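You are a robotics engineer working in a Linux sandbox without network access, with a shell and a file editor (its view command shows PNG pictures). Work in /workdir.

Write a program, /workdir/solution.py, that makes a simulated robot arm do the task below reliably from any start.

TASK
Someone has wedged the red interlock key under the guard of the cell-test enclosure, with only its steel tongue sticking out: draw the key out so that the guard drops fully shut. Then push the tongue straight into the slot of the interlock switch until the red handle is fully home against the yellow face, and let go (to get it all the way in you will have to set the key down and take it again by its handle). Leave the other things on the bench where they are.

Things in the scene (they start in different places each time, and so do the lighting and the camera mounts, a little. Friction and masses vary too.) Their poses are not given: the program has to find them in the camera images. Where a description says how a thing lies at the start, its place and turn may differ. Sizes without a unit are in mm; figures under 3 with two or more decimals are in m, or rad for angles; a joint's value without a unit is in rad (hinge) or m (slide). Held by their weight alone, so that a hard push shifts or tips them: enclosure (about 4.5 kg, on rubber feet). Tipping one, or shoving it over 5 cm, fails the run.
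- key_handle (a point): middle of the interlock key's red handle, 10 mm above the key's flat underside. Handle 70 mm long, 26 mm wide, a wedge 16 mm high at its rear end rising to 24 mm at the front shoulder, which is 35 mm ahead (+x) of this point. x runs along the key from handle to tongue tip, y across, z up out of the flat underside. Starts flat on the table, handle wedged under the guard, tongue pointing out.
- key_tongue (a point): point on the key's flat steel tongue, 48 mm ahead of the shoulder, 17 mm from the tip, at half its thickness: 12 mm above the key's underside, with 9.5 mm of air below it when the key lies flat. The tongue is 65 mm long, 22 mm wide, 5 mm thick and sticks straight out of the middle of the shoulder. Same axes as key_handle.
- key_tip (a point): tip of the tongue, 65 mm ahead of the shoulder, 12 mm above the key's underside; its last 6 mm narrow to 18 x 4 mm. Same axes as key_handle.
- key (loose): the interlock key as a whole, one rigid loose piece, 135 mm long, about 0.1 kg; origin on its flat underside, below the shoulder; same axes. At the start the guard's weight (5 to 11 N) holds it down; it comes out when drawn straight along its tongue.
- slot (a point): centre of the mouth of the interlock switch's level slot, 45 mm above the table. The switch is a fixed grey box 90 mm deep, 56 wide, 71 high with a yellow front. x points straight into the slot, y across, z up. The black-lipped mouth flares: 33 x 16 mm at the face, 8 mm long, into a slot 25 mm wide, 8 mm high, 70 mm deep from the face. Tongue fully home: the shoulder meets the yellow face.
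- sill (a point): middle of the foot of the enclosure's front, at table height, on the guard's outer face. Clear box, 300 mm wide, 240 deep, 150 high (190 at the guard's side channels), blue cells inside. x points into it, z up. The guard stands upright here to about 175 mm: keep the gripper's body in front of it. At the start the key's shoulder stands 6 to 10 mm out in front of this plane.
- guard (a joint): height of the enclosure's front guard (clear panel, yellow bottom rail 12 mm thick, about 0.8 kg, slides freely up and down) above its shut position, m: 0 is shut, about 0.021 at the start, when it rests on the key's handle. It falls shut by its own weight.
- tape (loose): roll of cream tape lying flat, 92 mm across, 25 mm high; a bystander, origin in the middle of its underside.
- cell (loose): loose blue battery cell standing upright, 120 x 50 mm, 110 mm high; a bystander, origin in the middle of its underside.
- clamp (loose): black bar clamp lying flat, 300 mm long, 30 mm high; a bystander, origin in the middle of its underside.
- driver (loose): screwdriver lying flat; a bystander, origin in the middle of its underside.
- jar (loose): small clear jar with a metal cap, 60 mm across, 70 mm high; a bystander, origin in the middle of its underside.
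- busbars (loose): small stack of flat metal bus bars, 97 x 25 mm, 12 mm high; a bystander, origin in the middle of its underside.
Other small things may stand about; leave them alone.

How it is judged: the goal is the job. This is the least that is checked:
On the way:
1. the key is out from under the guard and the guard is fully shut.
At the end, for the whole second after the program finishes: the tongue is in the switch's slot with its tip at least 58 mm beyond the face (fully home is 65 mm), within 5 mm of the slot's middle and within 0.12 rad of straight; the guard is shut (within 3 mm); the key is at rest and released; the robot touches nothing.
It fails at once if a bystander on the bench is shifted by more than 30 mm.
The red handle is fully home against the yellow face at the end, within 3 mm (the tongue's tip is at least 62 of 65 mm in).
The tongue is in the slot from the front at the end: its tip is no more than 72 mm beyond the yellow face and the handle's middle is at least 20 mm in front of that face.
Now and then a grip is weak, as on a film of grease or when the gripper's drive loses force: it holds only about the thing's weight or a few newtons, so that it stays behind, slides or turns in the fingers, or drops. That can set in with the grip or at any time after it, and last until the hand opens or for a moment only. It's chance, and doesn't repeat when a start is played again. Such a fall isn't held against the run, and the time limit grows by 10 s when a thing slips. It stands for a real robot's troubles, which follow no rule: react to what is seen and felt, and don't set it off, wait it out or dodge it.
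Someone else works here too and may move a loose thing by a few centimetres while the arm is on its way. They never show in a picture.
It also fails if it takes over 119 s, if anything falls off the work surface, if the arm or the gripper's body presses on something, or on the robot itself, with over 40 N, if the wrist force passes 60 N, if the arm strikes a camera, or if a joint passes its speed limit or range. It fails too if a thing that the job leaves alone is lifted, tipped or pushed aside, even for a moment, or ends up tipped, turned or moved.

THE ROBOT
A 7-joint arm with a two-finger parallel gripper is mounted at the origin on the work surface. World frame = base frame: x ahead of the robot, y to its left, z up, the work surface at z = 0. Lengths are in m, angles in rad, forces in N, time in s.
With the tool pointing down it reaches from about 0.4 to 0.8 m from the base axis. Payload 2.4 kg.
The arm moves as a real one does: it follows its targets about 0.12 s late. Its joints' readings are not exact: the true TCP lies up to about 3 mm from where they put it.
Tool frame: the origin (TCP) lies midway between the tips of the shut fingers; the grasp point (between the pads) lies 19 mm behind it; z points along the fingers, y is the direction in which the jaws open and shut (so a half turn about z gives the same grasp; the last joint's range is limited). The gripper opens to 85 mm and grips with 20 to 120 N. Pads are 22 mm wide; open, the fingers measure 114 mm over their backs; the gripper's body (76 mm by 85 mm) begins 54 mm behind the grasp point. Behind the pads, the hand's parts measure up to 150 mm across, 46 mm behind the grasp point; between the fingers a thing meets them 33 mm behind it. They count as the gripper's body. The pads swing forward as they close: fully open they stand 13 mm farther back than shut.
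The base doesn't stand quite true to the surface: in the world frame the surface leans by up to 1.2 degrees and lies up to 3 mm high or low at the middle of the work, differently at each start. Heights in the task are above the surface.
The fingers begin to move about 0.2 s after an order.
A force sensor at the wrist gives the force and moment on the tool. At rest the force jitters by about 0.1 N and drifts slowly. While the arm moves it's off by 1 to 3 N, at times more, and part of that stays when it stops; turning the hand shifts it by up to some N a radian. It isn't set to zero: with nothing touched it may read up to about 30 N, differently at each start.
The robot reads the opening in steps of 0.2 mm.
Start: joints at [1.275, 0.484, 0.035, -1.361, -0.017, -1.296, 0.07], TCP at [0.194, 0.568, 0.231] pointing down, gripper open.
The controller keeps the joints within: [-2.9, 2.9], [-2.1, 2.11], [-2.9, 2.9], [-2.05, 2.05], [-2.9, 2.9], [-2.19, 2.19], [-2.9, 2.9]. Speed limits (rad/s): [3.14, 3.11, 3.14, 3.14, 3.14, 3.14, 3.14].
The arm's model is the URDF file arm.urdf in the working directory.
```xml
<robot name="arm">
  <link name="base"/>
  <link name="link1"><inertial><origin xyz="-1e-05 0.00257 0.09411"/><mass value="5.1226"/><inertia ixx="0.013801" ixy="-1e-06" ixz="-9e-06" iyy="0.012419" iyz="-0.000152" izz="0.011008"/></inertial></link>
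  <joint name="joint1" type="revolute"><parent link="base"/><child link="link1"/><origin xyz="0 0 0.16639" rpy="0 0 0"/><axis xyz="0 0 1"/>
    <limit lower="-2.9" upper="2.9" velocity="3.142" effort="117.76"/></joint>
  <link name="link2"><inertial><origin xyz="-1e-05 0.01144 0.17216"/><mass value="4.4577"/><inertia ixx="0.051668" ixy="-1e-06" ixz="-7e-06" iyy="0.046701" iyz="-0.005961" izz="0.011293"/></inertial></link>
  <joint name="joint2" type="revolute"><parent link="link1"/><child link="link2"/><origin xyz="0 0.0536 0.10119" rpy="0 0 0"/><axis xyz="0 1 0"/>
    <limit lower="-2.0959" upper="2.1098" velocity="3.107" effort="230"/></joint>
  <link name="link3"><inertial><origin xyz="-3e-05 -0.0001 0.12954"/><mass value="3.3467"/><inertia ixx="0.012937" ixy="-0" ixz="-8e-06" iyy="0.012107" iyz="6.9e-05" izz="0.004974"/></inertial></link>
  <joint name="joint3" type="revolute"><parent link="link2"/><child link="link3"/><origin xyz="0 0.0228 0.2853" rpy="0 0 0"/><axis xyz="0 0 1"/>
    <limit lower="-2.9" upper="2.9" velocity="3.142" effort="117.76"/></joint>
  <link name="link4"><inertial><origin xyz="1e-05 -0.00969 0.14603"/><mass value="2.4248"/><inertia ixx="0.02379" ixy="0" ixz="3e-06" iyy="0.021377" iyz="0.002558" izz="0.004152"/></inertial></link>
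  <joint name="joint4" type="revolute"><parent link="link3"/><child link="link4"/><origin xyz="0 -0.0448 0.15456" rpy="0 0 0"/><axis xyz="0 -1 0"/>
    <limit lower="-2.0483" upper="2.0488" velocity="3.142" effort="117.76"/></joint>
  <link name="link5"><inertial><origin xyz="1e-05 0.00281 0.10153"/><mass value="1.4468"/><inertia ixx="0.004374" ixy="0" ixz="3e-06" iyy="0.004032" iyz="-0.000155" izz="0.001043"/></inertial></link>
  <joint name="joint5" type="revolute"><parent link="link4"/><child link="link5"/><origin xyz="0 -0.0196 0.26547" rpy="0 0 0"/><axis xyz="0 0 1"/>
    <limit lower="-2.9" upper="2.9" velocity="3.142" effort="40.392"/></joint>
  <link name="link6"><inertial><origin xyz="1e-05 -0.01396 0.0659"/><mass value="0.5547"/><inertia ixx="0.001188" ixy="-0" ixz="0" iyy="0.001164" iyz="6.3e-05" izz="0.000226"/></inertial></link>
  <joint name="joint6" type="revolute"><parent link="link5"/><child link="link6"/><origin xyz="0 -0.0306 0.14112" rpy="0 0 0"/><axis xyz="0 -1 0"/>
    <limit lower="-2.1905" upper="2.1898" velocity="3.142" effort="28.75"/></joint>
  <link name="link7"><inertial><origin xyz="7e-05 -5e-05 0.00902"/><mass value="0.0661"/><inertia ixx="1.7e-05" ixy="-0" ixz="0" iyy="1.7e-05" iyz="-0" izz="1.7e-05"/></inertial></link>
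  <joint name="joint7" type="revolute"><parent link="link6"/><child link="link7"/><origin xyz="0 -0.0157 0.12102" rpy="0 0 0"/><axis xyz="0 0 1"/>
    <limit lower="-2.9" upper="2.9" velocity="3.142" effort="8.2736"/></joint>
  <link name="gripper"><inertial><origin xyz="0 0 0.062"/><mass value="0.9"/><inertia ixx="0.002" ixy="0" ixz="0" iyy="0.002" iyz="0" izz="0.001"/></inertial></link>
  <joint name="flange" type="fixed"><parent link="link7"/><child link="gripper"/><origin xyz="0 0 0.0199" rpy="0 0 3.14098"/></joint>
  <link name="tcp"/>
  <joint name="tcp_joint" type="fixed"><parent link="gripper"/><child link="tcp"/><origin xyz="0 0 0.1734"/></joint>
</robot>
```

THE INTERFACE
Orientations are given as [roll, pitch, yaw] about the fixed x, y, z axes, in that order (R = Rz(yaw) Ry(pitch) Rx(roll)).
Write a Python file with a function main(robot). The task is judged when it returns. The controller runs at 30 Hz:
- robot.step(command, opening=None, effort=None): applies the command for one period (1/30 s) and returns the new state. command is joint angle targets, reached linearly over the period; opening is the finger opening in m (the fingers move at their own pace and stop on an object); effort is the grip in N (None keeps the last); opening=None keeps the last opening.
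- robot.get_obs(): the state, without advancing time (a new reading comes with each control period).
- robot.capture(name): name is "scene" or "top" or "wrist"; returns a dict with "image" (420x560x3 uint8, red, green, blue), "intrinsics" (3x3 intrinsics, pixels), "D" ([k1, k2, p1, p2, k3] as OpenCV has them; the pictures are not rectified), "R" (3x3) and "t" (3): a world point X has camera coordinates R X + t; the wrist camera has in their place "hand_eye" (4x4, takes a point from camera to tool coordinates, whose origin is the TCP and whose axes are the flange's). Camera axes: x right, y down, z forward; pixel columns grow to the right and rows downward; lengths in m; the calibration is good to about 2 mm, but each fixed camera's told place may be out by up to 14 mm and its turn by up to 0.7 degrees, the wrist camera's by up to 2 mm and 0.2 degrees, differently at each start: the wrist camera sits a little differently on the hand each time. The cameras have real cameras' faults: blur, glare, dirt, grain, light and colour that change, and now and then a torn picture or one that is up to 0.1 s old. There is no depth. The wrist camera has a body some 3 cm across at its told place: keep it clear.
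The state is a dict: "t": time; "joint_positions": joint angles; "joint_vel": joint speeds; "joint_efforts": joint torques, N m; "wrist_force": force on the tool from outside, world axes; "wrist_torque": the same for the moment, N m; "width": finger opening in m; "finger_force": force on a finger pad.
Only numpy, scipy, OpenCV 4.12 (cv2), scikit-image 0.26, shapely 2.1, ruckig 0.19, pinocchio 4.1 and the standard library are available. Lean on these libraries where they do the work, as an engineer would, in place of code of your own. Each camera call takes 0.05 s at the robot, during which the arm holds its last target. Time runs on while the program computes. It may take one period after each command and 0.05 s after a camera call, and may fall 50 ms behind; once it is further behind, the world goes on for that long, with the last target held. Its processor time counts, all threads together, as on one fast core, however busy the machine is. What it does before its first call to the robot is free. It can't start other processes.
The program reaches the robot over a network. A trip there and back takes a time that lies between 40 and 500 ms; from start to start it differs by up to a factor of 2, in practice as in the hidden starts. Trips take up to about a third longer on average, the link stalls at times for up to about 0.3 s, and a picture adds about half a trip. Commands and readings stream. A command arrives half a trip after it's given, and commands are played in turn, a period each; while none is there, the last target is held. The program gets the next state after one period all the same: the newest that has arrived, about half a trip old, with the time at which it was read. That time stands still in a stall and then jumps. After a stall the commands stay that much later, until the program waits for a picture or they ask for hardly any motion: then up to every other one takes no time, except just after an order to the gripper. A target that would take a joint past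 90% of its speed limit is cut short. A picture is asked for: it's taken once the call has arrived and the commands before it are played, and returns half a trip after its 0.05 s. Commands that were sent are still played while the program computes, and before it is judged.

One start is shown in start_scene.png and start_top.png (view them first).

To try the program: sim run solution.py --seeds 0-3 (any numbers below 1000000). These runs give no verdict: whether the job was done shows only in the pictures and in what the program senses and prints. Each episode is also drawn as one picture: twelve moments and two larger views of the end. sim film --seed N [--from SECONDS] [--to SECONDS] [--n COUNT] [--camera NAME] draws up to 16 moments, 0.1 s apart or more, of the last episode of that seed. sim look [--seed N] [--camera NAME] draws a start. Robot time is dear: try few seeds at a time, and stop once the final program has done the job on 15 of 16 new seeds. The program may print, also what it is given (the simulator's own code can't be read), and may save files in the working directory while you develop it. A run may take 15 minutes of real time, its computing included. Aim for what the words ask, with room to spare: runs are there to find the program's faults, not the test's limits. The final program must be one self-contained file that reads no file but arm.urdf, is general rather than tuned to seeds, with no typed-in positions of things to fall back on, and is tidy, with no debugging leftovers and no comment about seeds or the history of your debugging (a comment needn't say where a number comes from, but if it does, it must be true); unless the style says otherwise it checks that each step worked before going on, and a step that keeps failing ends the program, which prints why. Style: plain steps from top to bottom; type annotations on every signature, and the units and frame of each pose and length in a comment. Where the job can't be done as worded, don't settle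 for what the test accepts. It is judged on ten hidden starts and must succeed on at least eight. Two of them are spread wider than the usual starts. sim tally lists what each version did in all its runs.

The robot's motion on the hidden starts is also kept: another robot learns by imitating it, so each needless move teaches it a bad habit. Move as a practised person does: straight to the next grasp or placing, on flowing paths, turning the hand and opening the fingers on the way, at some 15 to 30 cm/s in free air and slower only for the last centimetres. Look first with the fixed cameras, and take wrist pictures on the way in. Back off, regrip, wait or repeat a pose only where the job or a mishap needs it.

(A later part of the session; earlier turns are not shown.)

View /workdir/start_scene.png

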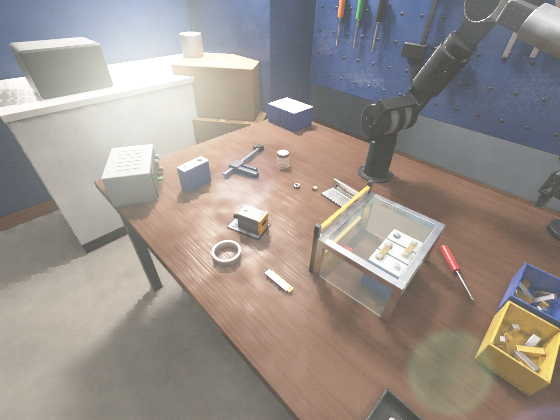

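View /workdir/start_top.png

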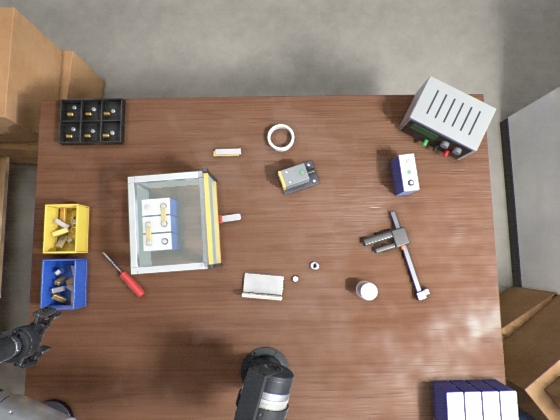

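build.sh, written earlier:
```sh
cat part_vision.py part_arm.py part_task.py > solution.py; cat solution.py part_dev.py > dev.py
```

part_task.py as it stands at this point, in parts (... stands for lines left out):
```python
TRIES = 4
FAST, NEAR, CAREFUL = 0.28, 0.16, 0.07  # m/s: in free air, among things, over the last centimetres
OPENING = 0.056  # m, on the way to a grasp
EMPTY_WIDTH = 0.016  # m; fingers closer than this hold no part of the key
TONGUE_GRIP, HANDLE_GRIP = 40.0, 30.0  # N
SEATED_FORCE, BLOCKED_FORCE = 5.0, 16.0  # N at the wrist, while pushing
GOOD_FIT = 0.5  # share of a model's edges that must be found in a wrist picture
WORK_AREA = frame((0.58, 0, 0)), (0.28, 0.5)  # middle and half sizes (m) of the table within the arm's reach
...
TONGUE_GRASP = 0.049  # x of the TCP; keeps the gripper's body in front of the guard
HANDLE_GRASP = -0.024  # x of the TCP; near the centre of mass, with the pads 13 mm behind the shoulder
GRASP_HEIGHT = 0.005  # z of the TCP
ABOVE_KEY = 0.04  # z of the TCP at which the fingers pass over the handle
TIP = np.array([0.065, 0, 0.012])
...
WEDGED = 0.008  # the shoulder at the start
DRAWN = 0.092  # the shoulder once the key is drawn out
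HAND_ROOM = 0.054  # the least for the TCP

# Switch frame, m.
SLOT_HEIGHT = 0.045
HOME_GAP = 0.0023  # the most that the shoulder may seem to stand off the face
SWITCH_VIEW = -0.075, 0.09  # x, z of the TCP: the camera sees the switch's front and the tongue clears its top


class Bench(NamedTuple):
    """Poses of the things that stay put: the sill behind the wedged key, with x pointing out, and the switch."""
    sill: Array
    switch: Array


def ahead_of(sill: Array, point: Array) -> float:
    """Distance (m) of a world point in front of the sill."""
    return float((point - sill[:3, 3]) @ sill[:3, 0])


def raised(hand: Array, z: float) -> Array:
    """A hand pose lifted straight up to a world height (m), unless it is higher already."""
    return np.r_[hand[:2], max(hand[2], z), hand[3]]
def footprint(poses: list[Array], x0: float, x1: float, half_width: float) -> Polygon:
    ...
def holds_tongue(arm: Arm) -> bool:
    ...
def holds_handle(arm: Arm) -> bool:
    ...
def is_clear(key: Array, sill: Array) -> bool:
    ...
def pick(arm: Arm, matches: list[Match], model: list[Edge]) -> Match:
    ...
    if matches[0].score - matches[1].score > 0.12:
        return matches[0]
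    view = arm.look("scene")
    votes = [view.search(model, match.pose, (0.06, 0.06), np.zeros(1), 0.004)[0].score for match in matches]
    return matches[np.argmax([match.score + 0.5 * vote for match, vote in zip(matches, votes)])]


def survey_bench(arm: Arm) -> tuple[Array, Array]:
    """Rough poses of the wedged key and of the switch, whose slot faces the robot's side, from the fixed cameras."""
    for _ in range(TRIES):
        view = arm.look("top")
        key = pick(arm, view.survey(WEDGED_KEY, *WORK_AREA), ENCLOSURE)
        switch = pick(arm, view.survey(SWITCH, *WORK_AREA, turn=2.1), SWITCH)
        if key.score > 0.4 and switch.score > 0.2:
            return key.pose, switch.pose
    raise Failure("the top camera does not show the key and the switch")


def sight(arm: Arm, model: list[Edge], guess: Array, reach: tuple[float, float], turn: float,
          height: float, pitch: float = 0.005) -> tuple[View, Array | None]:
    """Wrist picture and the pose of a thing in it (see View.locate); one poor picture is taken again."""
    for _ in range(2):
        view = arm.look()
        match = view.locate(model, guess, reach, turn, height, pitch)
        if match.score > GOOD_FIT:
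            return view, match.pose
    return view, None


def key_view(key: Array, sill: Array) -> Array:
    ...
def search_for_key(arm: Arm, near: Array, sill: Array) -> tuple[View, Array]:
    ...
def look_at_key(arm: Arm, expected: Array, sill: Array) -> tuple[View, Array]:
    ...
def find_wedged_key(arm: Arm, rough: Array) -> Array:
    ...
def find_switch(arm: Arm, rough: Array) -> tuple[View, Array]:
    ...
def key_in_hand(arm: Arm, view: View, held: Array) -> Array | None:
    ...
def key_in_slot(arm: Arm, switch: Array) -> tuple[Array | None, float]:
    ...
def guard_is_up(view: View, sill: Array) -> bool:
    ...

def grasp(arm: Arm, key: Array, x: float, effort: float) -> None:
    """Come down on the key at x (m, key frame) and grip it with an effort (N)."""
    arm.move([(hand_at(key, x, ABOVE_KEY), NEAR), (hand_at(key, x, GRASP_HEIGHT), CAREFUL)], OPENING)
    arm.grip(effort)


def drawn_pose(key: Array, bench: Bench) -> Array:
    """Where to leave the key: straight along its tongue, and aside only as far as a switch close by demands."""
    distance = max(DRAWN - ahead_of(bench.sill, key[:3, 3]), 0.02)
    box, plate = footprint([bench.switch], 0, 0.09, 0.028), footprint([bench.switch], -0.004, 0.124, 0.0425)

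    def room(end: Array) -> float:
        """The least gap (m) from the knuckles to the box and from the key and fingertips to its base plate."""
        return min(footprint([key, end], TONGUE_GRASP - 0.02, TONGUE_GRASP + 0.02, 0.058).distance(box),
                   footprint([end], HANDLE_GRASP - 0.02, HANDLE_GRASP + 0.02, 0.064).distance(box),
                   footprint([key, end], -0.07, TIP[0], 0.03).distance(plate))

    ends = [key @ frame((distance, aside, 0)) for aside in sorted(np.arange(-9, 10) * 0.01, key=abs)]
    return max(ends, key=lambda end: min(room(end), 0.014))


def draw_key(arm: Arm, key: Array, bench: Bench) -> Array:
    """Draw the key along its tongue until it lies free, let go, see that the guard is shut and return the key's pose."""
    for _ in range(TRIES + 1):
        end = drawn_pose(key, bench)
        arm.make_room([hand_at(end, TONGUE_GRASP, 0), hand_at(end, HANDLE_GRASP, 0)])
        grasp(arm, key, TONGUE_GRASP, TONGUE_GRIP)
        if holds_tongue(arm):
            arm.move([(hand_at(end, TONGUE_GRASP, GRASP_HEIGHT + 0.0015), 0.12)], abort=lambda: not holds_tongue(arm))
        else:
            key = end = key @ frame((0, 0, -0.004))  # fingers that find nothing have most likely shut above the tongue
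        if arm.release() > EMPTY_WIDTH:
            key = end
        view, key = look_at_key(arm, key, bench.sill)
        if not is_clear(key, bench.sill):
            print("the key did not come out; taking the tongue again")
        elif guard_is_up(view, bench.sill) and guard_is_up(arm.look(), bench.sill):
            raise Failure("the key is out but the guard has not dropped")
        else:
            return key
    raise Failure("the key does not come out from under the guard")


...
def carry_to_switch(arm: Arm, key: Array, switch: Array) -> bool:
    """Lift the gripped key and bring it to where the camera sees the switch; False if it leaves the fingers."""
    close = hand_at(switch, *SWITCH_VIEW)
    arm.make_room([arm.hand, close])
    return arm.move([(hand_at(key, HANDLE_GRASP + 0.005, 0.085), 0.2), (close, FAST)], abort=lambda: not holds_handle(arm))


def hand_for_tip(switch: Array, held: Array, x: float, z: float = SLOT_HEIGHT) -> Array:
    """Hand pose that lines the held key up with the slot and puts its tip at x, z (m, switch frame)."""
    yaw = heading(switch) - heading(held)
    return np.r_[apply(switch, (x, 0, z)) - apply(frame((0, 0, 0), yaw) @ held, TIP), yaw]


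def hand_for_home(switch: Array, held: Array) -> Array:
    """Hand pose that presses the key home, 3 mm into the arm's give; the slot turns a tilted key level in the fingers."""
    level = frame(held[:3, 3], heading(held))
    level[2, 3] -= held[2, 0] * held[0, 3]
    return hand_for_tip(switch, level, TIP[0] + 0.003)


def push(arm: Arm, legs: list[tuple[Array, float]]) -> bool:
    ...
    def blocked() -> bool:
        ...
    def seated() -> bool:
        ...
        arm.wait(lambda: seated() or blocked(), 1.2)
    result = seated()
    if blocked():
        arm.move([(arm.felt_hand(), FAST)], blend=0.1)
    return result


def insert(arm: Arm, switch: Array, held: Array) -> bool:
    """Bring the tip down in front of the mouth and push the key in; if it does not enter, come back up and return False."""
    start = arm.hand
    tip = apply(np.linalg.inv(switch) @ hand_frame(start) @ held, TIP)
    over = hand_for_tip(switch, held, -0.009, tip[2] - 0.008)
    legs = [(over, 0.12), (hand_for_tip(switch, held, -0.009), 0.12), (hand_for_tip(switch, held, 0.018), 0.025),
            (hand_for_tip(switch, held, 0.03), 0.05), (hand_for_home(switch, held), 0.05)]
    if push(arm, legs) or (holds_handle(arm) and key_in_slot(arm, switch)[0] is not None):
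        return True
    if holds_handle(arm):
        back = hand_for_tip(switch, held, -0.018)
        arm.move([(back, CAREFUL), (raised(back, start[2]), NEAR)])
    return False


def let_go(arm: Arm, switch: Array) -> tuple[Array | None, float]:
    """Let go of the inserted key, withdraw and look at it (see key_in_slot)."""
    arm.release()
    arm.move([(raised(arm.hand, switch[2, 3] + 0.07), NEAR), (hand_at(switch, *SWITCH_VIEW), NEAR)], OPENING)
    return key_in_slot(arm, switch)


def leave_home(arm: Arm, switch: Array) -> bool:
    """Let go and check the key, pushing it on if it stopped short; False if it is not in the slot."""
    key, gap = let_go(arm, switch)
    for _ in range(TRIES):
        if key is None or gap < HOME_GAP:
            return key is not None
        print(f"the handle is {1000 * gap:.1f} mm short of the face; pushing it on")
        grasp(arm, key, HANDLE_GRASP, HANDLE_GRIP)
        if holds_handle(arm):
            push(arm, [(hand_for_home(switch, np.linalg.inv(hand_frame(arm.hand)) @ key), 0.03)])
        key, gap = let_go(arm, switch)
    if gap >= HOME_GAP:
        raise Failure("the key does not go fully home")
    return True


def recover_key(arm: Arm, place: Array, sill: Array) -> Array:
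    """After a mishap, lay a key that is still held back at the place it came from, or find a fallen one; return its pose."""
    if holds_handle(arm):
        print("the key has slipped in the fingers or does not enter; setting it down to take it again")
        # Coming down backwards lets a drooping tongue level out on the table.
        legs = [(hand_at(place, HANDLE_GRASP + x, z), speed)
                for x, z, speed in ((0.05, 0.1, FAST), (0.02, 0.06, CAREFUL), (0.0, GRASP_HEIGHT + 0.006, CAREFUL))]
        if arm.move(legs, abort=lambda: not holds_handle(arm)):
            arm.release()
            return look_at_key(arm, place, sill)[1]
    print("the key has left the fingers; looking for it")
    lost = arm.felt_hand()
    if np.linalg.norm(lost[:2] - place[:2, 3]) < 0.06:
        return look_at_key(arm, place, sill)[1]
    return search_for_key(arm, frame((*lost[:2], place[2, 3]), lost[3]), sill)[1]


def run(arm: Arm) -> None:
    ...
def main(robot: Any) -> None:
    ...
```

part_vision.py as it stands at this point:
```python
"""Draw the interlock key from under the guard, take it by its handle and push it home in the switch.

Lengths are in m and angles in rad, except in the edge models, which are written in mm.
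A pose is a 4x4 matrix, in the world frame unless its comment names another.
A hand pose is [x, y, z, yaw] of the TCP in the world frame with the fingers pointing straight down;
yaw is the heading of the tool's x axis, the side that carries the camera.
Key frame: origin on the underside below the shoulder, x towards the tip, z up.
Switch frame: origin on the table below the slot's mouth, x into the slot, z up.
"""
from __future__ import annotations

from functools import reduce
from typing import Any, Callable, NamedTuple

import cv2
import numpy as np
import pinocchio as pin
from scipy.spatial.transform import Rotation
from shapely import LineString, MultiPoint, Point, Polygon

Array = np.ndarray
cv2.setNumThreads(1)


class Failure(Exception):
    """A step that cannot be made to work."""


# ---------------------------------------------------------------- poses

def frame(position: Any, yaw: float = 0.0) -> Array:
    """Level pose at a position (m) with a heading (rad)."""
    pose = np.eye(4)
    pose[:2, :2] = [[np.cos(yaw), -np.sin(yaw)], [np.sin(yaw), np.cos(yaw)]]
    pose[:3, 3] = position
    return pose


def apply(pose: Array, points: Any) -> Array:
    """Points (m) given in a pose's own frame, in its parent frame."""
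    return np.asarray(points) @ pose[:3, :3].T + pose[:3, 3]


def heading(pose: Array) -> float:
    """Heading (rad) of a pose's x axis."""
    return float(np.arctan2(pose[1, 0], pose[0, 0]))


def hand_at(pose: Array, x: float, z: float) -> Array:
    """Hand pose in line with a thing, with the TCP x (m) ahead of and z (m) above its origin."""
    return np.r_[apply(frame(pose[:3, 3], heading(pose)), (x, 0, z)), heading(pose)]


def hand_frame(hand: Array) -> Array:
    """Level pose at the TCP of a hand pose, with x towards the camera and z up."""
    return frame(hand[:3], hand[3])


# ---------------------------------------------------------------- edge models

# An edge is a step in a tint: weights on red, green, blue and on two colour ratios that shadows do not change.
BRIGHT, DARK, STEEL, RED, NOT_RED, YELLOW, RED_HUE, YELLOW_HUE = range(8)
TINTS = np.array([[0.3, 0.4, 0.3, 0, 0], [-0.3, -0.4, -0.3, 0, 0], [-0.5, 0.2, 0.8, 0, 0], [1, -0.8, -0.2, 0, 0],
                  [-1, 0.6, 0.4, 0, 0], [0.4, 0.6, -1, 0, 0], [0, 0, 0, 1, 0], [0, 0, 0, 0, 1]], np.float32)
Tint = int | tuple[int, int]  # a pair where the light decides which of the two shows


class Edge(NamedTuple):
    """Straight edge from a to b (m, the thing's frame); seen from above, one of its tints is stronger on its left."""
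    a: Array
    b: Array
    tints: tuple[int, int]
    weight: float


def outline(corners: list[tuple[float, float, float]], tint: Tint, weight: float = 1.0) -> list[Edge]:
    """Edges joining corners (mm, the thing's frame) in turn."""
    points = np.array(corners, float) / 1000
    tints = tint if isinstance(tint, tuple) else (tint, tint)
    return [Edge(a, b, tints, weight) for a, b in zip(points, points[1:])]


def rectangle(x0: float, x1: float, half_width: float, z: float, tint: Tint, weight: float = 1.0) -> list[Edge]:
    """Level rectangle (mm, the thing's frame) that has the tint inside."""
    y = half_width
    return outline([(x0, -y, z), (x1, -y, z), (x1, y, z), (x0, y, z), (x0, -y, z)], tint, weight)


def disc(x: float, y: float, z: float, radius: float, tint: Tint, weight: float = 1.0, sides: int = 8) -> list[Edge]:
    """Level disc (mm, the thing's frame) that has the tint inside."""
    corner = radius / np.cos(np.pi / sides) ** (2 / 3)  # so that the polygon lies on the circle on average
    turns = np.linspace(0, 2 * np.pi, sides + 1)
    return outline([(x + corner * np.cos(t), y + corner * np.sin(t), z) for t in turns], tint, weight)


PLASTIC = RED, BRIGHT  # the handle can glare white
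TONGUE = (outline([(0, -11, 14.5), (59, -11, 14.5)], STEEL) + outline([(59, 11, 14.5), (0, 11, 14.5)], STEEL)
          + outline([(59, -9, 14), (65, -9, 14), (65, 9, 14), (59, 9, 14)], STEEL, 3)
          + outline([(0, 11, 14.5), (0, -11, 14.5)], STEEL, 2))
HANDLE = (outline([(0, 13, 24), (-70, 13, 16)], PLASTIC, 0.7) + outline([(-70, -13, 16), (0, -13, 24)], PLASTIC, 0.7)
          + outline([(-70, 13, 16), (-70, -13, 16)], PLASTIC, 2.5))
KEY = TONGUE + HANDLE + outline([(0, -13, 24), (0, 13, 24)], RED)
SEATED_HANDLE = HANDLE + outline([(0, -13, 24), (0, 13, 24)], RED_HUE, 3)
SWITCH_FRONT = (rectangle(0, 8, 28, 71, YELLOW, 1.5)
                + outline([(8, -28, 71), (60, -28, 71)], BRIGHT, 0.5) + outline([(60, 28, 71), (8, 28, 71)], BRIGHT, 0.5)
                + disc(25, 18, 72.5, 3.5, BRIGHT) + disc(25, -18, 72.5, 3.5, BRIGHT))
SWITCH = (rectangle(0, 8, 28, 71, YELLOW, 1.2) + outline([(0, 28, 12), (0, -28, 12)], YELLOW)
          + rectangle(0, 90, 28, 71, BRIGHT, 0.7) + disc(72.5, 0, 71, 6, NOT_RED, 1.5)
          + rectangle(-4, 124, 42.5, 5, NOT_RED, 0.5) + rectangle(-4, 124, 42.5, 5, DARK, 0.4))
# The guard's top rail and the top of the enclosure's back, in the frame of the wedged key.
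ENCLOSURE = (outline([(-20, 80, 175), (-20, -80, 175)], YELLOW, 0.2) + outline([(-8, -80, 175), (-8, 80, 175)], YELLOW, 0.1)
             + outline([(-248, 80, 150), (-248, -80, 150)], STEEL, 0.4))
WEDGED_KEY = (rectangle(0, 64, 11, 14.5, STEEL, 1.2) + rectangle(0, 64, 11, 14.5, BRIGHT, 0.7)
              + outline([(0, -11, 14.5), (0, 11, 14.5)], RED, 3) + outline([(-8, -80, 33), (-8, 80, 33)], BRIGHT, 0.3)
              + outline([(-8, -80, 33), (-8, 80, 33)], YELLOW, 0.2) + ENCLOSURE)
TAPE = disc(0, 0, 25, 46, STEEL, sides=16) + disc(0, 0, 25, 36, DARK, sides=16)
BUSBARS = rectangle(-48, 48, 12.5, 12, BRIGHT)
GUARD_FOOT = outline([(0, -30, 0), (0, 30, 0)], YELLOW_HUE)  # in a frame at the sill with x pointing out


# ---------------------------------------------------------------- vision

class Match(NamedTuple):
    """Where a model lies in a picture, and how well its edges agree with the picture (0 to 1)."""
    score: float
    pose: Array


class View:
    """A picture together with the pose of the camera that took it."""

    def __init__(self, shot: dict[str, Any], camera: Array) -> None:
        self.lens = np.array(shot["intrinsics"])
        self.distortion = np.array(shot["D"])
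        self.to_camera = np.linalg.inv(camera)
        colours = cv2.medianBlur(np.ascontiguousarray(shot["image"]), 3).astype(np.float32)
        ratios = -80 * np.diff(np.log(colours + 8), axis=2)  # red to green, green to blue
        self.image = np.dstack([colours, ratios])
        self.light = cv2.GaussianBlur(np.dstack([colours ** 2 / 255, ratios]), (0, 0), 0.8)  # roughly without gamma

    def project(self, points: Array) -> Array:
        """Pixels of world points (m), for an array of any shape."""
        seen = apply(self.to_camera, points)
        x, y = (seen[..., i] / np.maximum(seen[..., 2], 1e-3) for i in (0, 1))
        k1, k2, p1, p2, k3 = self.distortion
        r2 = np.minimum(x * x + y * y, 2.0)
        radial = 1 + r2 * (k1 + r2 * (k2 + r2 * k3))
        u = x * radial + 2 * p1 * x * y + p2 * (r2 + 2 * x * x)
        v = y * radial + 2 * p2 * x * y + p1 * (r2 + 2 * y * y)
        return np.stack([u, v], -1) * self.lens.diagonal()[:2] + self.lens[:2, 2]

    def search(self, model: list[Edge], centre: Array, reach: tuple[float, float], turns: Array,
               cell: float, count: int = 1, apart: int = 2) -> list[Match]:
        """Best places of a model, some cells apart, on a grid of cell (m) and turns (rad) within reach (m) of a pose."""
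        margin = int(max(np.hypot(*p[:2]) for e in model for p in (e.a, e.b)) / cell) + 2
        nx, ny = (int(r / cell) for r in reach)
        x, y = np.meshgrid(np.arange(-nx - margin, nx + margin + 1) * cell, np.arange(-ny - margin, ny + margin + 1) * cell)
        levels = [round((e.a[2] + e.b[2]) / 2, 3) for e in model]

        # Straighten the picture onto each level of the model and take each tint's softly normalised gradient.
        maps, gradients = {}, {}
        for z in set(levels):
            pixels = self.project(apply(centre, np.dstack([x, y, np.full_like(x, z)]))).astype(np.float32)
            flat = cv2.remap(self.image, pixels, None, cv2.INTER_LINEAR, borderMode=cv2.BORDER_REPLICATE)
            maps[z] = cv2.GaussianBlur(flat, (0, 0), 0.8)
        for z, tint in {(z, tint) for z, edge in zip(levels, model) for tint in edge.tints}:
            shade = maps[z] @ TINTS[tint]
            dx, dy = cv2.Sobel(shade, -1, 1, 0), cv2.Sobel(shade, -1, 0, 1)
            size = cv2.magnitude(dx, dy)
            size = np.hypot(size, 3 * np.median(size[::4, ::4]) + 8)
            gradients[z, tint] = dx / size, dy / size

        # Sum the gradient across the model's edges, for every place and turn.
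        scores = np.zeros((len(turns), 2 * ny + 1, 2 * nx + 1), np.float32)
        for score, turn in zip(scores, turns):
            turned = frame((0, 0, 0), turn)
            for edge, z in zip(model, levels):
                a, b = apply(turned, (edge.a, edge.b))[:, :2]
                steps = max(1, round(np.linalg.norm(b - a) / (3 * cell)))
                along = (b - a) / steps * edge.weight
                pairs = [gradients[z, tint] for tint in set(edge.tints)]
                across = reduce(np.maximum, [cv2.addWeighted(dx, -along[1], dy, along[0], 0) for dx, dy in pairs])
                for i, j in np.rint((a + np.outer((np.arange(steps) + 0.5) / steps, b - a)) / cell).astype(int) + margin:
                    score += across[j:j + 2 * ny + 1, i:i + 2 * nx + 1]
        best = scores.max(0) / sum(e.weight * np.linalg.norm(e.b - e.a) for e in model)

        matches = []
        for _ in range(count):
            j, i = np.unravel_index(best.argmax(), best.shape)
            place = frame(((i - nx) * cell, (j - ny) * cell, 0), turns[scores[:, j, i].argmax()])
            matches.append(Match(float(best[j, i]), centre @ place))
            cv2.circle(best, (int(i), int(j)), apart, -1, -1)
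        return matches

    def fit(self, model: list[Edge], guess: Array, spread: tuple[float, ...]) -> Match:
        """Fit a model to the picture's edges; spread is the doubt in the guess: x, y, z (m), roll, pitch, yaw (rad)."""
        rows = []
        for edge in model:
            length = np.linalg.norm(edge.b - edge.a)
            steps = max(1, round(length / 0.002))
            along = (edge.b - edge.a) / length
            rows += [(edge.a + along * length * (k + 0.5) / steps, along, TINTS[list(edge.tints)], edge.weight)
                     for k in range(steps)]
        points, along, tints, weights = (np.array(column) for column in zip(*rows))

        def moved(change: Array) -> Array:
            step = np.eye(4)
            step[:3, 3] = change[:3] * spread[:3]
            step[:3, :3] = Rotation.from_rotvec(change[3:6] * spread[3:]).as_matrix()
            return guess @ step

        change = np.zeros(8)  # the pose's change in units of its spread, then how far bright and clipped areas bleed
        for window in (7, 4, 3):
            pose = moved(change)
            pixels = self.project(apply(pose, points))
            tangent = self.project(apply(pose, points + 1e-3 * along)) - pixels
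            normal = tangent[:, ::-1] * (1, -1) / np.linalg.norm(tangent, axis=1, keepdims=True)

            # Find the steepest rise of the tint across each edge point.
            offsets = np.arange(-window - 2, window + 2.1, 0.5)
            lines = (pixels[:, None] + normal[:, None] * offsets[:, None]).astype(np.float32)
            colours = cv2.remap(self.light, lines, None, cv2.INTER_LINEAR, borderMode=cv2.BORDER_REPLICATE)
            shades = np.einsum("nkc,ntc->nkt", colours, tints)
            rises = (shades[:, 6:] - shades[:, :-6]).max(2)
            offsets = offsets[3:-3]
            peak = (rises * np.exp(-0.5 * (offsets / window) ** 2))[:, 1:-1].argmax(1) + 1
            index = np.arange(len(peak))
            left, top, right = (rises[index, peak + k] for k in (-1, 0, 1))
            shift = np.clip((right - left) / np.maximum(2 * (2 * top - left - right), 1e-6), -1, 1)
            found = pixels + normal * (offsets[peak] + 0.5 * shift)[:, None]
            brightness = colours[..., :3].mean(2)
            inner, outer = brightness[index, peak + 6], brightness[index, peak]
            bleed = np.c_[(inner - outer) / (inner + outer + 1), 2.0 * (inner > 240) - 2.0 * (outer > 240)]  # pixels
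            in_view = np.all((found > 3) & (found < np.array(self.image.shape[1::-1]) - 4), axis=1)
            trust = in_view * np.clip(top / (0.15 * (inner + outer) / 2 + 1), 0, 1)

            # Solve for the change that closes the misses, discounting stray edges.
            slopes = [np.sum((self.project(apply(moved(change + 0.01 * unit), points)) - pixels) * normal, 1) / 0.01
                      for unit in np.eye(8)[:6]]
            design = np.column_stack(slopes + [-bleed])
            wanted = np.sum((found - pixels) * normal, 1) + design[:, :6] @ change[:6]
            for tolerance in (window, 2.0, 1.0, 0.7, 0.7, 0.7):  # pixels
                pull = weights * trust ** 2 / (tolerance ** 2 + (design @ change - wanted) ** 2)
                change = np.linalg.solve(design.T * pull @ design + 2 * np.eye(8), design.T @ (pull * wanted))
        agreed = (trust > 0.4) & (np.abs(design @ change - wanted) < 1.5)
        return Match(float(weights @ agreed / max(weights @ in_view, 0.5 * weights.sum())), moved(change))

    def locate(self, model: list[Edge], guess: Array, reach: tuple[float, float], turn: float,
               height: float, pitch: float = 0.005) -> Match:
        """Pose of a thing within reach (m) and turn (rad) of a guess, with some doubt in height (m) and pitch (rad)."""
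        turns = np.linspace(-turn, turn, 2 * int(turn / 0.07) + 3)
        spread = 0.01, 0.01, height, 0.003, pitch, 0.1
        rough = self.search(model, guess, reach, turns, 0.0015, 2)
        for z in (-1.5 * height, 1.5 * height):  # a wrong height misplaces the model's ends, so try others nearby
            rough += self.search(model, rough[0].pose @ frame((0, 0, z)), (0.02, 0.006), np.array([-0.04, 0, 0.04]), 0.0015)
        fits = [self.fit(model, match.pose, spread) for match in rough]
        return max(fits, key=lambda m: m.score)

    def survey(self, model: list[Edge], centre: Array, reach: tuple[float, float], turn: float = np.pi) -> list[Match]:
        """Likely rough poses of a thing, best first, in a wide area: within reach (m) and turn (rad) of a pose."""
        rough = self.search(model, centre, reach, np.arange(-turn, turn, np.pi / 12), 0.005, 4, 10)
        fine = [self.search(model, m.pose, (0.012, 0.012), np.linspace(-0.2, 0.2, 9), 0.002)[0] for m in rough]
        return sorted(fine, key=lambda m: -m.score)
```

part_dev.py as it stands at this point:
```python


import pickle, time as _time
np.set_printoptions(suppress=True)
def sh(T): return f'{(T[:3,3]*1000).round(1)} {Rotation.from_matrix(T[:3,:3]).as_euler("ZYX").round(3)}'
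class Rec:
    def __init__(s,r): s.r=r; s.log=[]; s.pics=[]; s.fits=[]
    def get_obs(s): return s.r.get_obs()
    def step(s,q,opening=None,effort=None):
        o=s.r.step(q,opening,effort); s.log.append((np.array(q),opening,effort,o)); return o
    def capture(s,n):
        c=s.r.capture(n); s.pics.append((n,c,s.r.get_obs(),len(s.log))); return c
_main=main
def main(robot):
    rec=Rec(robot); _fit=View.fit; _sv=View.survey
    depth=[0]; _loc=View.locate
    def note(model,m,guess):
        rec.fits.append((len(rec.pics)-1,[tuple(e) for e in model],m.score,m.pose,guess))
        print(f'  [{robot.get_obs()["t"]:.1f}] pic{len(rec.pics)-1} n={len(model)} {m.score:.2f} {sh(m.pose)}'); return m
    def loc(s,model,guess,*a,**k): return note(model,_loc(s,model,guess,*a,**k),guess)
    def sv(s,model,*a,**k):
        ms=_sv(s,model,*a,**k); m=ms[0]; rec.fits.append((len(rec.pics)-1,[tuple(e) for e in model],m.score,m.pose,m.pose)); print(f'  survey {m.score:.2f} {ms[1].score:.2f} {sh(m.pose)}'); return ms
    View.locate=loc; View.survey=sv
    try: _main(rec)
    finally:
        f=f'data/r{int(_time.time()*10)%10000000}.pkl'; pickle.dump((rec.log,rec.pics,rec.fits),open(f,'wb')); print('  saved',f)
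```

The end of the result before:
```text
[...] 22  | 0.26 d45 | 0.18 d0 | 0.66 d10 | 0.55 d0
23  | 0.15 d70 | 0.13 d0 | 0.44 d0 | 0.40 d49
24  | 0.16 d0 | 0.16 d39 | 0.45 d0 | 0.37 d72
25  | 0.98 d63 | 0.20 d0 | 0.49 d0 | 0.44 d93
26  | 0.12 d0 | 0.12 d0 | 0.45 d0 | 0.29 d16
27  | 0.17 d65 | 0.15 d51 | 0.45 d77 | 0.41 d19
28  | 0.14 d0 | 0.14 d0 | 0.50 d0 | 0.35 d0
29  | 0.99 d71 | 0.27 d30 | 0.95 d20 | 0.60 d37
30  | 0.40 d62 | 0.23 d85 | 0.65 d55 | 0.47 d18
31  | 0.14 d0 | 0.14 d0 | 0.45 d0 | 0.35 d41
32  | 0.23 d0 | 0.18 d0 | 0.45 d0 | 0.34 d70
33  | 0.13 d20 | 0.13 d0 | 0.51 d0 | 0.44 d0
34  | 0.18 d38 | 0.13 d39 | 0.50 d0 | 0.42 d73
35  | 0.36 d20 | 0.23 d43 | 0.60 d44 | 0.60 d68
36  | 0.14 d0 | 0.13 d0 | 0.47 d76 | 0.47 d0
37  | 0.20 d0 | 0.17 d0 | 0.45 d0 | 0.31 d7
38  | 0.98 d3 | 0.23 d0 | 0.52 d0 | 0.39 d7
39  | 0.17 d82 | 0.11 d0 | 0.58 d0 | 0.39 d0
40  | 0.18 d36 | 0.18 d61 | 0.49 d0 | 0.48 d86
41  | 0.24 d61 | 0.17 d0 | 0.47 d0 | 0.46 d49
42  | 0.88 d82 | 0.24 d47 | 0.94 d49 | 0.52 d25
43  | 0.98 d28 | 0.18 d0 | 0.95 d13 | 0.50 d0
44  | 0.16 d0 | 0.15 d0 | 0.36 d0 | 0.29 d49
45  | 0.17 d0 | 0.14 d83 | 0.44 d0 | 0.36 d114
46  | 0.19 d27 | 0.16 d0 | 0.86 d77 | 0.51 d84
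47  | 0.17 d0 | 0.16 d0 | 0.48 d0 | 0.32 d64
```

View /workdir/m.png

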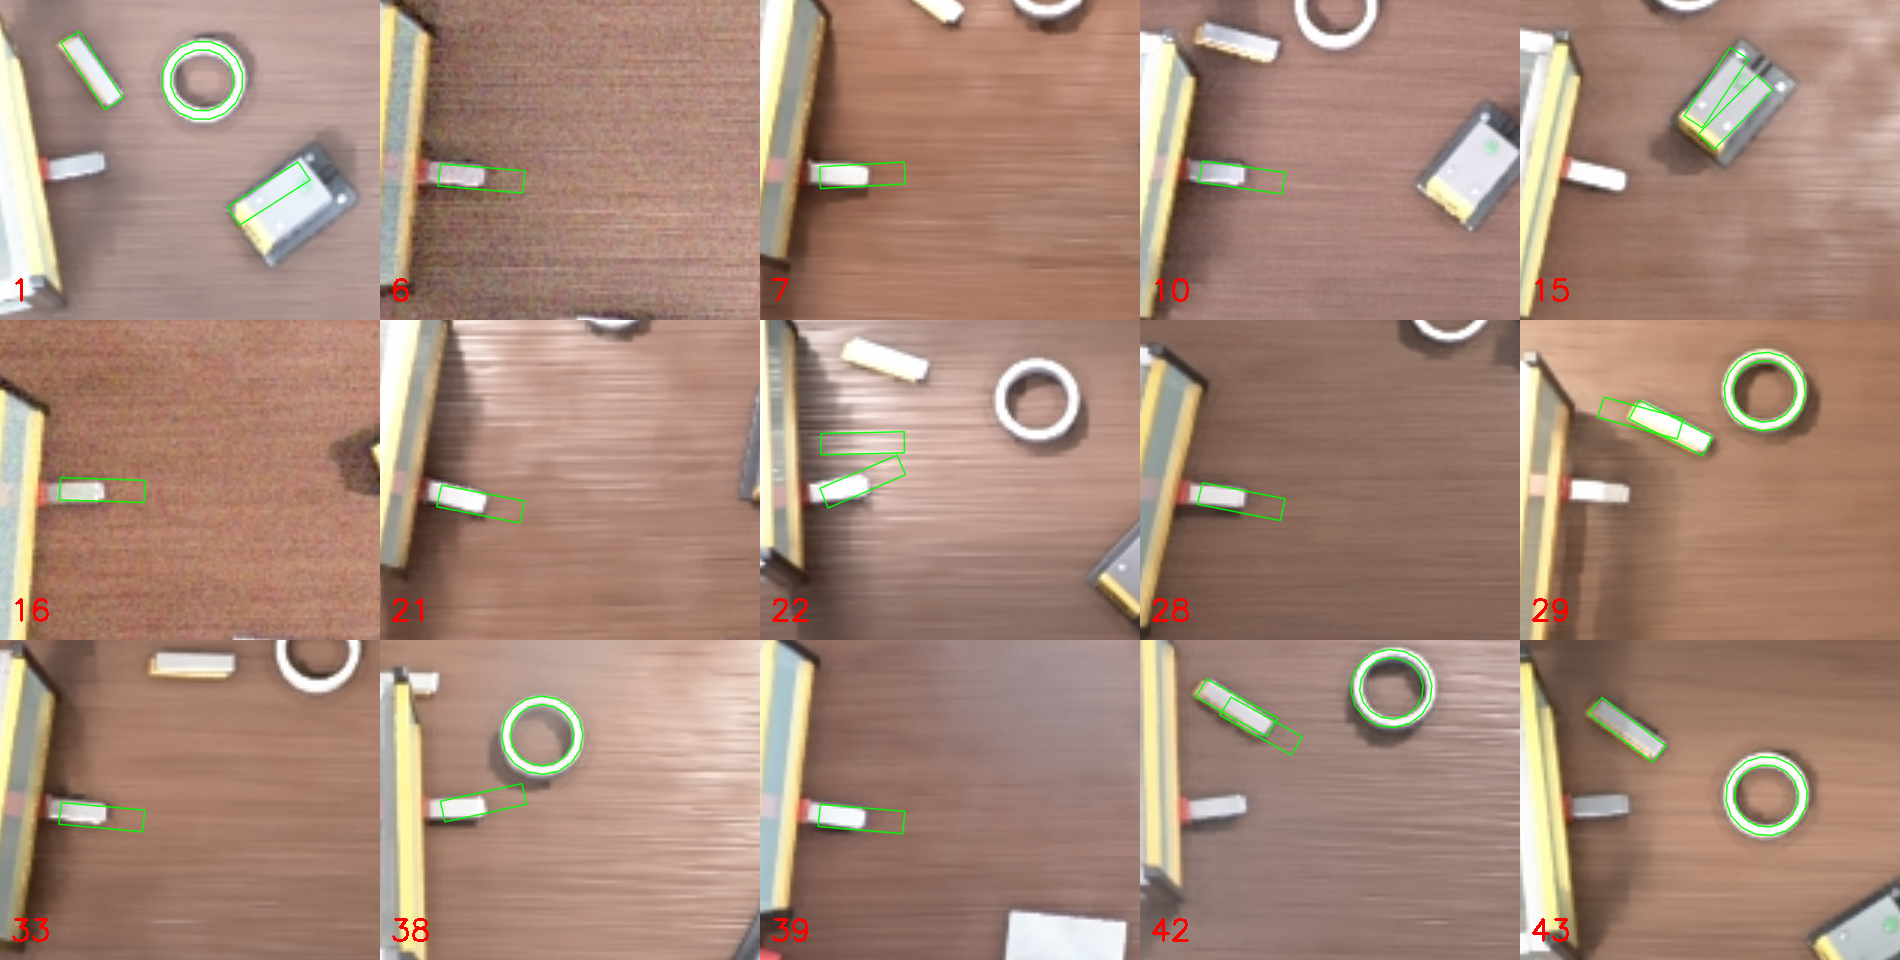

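```bash
cd /workdir; python - <<'E'
import re
s=open('part_task.py').read()
s=re.sub(r"\n +print\((f\"|')  (held|gap|guard).*\)","",s)
a=s.index('class Bench');b=s.index('def ahead_of')
s=s[:a]+'''class Bench(NamedTuple):
    """What stands around the key while it is drawn."""
    sill: Array  # pose on the table behind the wedged key's shoulder, with x pointing out
    switch: Array  # pose
    bystanders: list[Polygon]  # outlines on the table, world, m


'''+s[b:]
a=s.index('def survey_bench');b=s.index('def sight(')
s=s[:a]+'''def survey_bench(arm: Arm) -> tuple[View, Array, Array]:
    """Top picture with rough poses of the wedged key and of the switch, whose slot faces the robot's side."""
    for _ in range(TRIES):
        view = arm.look("top")
        key = pick(arm, view.survey(WEDGED_KEY, *WORK_AREA), ENCLOSURE)
        switch = pick(arm, view.survey(SWITCH, *WORK_AREA, turn=2.1), SWITCH)
        if key.score > 0.4 and switch.score > 0.2:
            return view, key.pose, switch.pose
    raise Failure("the top camera does not show the key and the switch")


def bystanders_near(top: View, rough_key: Array, shift: Array) -> list[Polygon]:
    """Outlines (world, m) of the tape and the bus bars if they lie near the key's way out, corrected by a shift (m)."""
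    outlines = []
    for model, turns in ((TAPE, np.zeros(1)), (BUSBARS, np.arange(16) * np.pi / 16)):
        match = top.search(model, rough_key @ frame((0.15, 0, 0)), (0.09, 0.13), turns, 0.003)[0]
        if match.score > 0.76:
            outlines.append(MultiPoint(apply(match.pose, [edge.a for edge in model])[:, :2] + shift).convex_hull)
    return outlines


'''+s[b:]
a=s.index('def drawn_pose');b=s.index('def draw_key')
s=s[:a]+'''def drawn_pose(key: Array, bench: Bench) -> Array:
    """Where to leave the key: straight along its tongue, and aside only as far as things close by demand."""
    distance = max(DRAWN - ahead_of(bench.sill, key[:3, 3]), 0.02)
    box = footprint([bench.switch], 0, 0.09, 0.028)
    low = union_all([footprint([bench.switch], -0.004, 0.124, 0.0425)] + bench.bystanders)

    def room(end: Array) -> float:
        """The least gap (m) from the knuckles to the switch's box, and from the fingertips and key to low things."""
        return min(footprint([key, end], TONGUE_GRASP - 0.02, TONGUE_GRASP + 0.02, 0.058).distance(box),
                   footprint([end], HANDLE_GRASP - 0.02, HANDLE_GRASP + 0.02, 0.064).distance(box),
                   footprint([key, end], TONGUE_GRASP - 0.014, TIP[0], 0.031).distance(low),
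                   footprint([end], HANDLE_GRASP - 0.014, HANDLE_GRASP + 0.014, 0.043).distance(low))

    ends = [key @ frame((distance, aside, 0)) for aside in sorted(np.arange(-18, 19) * 0.005, key=abs)]
    return max(ends, key=lambda end: min(room(end), 0.013))


'''+s[b:]
a=s.index('def insert(');b=s.index('def let_go(')
s=s[:a]+'''def insert(arm: Arm, switch: Array, held: Array) -> bool:
    """Bring the tip down in front of the mouth and push the key in, slowly through the flare; True if it is felt to seat."""
    tip = apply(np.linalg.inv(switch) @ hand_frame(arm.hand) @ held, TIP)
    stages = ((-0.009, tip[2] - 0.008, 0.12), (-0.009, SLOT_HEIGHT, 0.12),  # x, z of the tip (m, switch frame), m/s
              (0.018, SLOT_HEIGHT, 0.025), (0.03, SLOT_HEIGHT, 0.05))
    legs = [(hand_for_tip(switch, held, x, z), speed) for x, z, speed in stages]
    return push(arm, legs + [(hand_for_home(switch, held), 0.05)])


'''+s[b:]
s=s.replace("x: float, z: float = SLOT_HEIGHT)","x: float, z: float)").replace("TIP[0] + 0.003)","TIP[0] + 0.003, SLOT_HEIGHT)")
s=s.replace("False if it is not in the slot.","False if it is not seen in the slot.")
a=s.index('def recover_key');b=s.index('def main(')
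s=s[:a]+'''def put_key_in(arm: Arm, view: View, switch: Array, held: Array) -> bool:
    """Insert the held key and leave it home; False if it has slipped, fallen or would not enter."""
    held = key_in_hand(arm, view, held)
    if held is None or not holds_handle(arm):
        return False
    if insert(arm, switch, held):
        if not leave_home(arm, switch):
            print("the key was felt to seat, but the camera cannot confirm it")
        return True
    if holds_handle(arm) and key_in_slot(arm, switch)[0] is not None:
        return leave_home(arm, switch)
    if holds_handle(arm):
        back = hand_for_tip(switch, held, -0.018, SLOT_HEIGHT)
        arm.move([(back, CAREFUL), (raised(back, switch[2, 3] + SWITCH_VIEW[1]), NEAR)])
    return False


def recover_key(arm: Arm, taken_from: Array, free_place: Array, sill: Array) -> Array:
    """After a mishap, lay a key that is still held down at a free place, or find a fallen one; return its pose."""
    if holds_handle(arm):
        print("the key has slipped in the fingers or does not enter; setting it down to take it again")
        # x, z of the TCP (m, from the grasp) and m/s: coming down backwards lets a drooping tongue level out.
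        stages = (0.05, 0.095, FAST), (0.02, 0.055, CAREFUL), (0.0, 0.005, CAREFUL)
        legs = [(hand_at(free_place, HANDLE_GRASP + x, GRASP_HEIGHT + z), speed) for x, z, speed in stages]
        if arm.move(legs, abort=lambda: not holds_handle(arm)):
            arm.release()
            return look_at_key(arm, free_place, sill)[1]
    print("the key has left the fingers; looking for it")
    lost = arm.felt_hand()
    if np.linalg.norm(lost[:2] - hand_at(taken_from, HANDLE_GRASP, 0)[:2]) < 0.04:
        return look_at_key(arm, taken_from, sill)[1]
    return search_for_key(arm, frame((*lost[:2], free_place[2, 3]), lost[3]), sill)[1]


def run(arm: Arm) -> None:
    """The whole job, step by step."""
    # 1. Find the key and the switch roughly, and lean the elbow as far as the job needs.
    top, rough_key, switch = survey_bench(arm)
    arm.make_room([hand_at(rough_key, TONGUE_GRASP, 0), hand_at(rough_key, TONGUE_GRASP + DRAWN, 0),
                   hand_at(rough_key, HANDLE_GRASP + DRAWN, 0), hand_at(switch, -0.1, 0)])

    # 2. Measure the key closely. Most of the top camera's error there holds for the things around it as well.
    key = find_wedged_key(arm, rough_key)
    shift = np.clip(key[:2, 3] - rough_key[:2, 3], -0.03, 0.03)  # world, m
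    switch[:2, 3] += shift
    bench = Bench(key @ frame((-WEDGED, 0, 0)), switch, bystanders_near(top, rough_key, shift))

    # 3. Draw the key out, so that the guard drops, and leave it lying on the table.
    key = free_place = draw_key(arm, key, bench)

    for _ in range(TRIES + 1):
        # 4. Take the key by its handle.
        grasp(arm, key, HANDLE_GRASP, HANDLE_GRIP)
        held = np.linalg.inv(hand_frame(arm.hand)) @ key  # the key's pose in the hand's level frame
        if not holds_handle(arm):
            print("missed the handle; looking again")
            arm.release()
            _, key = look_at_key(arm, key, bench.sill)
        else:
            # 5. Carry it to the switch, measure the two in one picture, push it home and let go.
            if carry_to_switch(arm, key, switch):
                view, switch = find_switch(arm, switch)
                if put_key_in(arm, view, switch, held):
                    return
            key = recover_key(arm, key, free_place, bench.sill)
        if not is_clear(key, bench.sill):
            key = draw_key(arm, key, bench)
    raise Failure("the key could not be brought into the slot")


'''+s[b:]
open('part_task.py','w').write(s)
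s=open('part_vision.py').read()
s=s.replace("Point, Polygon","Point, Polygon, union_all")
open('part_vision.py','w').write(s)
s=open('part_dev.py').read()
s=s.replace("_main=main","""def _wrap(name,fmt):
    f=globals()[name]
    def g(*a,**k):
        r=f(*a,**k); print('  ',name,fmt(r,*a)); return r
    globals()[name]=g
_wrap('key_in_hand',lambda r,*a: None if r is None else sh(r))
_wrap('key_in_slot',lambda r,*a: round(r[1]*1e3,1))
_wrap('push',lambda r,*a: r)
_wrap('drawn_pose',lambda r,k,b: ((np.linalg.inv(k)@r)[:2,3].round(3),len(b.bystanders)))
_main=main""")
open('part_dev.py','w').write(s)
E
sh build.sh
cat > part_inj3.py <<'E'

_kih=key_in_hand; _c=[0]
def key_in_hand(arm,view,held):
    r=_kih(arm,view,held); _c[0]+=1
    if _c[0]==1: r=r@frame((0,0,DZ)); print('  INJECT wrong height')
    if _c[0]==2: r=r@frame((DX,0,0)); print('  INJECT short push')
    return r
E
(cat dev.py; echo "DZ,DX=-.016,.010"; cat part_inj3.py) > inj3.py
sim run dev.py --seeds 38,43,9 | grep -v drawn,;  sim run inj3.py --seeds 1| grep -v drawn,
```

```text
seed 38: ran (24.1 s, 0.53 s of it while the program computed)
  peaks (forces smoothed over 0.04 s; joint_speed as a share of its limit): {'wrist_N': 13.39, 'joint_speed': 0.41}
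  printed:
      survey 0.89 0.61 [683.  66.   0.] [-1.521  0.     0.   ]
      survey 0.70 0.32 [ 462.4 -303.7    0. ] [-0.429  0.     0.   ]
      [5.2] pic1 n=10 0.86 [674.4  59.6  -2.2] [-1.535  0.002 -0.   ]
       drawn_pose (array([ 0.084, -0.015]), 1)
      [11.4] pic2 n=10 0.99 [660.7 -25.4  -1.4] [-1.539  0.007  0.001]
      [16.5] pic3 n=22 0.68 [ 453.1 -314.1    2.2] [-0.509 -0.    -0.   ]
      [16.6] pic3 n=10 0.99 [ 406.2 -288.8   84.4] [-0.434  0.071  0.001]
       key_in_hand [22.5 -0.5 -6.3] [-0.005  0.071  0.001]
       push True
      [22.6] pic4 n=4 1.00 [ 453.2 -314.8   34. ] [-0.509 -0.106 -0.   ]
       key_in_slot 0.7
    done: the key is home in the switch and the guard is shut
      saved data/r2235786.pkl
seed 43: ran (24.96 s, 0.55 s of it while the program computed)
  peaks (forces smoothed over 0.04 s; joint_speed as a share of its limit): {'wrist_N': 8.4, 'joint_speed': 0.27}
  printed:
      survey 0.82 0.64 [701. 114.   0.] [-1.421  0.     0.   ]
      survey 0.77 0.43 [ 523.3 -176.     0. ] [-1.003  0.     0.   ]
      [5.3] pic1 n=10 0.86 [708.3 103.2   0.6] [-1.51   0.004 -0.   ]
       drawn_pose (array([0.084, 0.   ]), 2)
      [11.7] pic2 n=10 0.94 [711.8  18.4   0.8] [-1.513  0.011 -0.   ]
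      [16.7] pic3 n=22 0.64 [ 527.5 -186.6    1.1] [-1.01 -0.   -0.  ]
      [16.8] pic3 n=10 0.94 [ 502.7 -143.1   85. ] [-1.003  0.009 -0.001]
       key_in_hand [23.  -0.1 -5.3] [-0.     0.009 -0.001]
       push True
      [23.4] pic4 n=4 1.00 [ 527.1 -188.1   34.1] [-1.013 -0.085 -0.   ]
       key_in_slot 0.5
    done: the key is home in the switch and the guard is shut
      saved data/r2235766.pkl
seed 9: ran (25.35 s, 0.62 s of it while the program computed)
  peaks (forces smoothed over 0.04 s; joint_speed as a share of its limit): {'wrist_N': 13.05, 'joint_speed': 0.27}
  printed:
      survey 0.72 0.59 [509.4 184.1   0. ] [-1.459  0.     0.   ]
      survey 0.32 0.28 [ 538.7 -269.6    0. ] [-1.265  0.     0.   ]
      [5.7] pic2 n=10 0.83 [492.4 181.6  -0.6] [-1.376  0.001 -0.   ]
       drawn_pose (array([0.084, 0.   ]), 0)
      [12.1] pic3 n=10 0.98 [506.5 100.1  -2.2] [-1.386  0.007 -0.   ]
      [17.4] pic4 n=22 0.82 [ 526.4 -279.3   -0.1] [-1.308  0.    -0.   ]
      [17.4] pic4 n=10 0.98 [ 505.6 -222.8   84.3] [-1.264  0.017  0.   ]
       key_in_hand [23.8 -1.  -5.8] [-0.001  0.017  0.   ]
       push True
      [23.8] pic5 n=4 1.00 [ 525.7 -279.    31.9] [-1.313 -0.05  -0.001]
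       key_in_slot 0.6
    done: the key is home in the switch and the guard is shut
      saved data/r2235763.pkl
3 run
seed 1: ran (32.03 s, 0.99 s of it while the program computed)
  peaks (forces smoothed over 0.04 s; joint_speed as a share of its limit): {'wrist_N': 48.83, 'joint_speed': 0.42}
  printed:
      survey 0.80 0.67 [648.9 131.    0. ] [-1.409  0.     0.   ]
      survey 0.65 0.39 [568.5 -89.4   0. ] [-0.941  0.     0.   ]
      [5.8] pic1 n=10 0.85 [662.3 114.7  -4. ] [-1.429  0.005 -0.   ]
       drawn_pose (array([ 0.084, -0.005]), 2)
      [12.6] pic2 n=10 0.84 [661.3 113.9  -4.1] [-1.569  0.011 -0.001]
    the key did not come out; taking the tongue again
       drawn_pose (array([0.083, 0.   ]), 2)
      [19.2] pic3 n=10 0.95 [660.6  30.3  -4.2] [-1.556  0.014 -0.002]
      [24.2] pic4 n=22 0.69 [ 580.2 -114.8   -3.5] [-0.95  0.   -0.  ]
      [24.2] pic4 n=10 0.98 [552.8 -63.7  85.1] [-0.951  0.016 -0.002]
       key_in_hand [23.7  0.8 -5.4] [-0.01   0.016 -0.002]
      INJECT wrong height
       push False
      [27.6] pic5 n=4 0.71 [ 574.5 -111.    32.7] [-0.932  0.111  0.001]
       key_in_slot 4.7
      [30.4] pic6 n=4 0.62 [ 588.8 -120.6   27.9] [-0.973 -0.011  0.   ]
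       key_in_slot -8.6
    done: the key is home in the switch and the guard is shut
      saved data/r2237409.pkl
1 run
```

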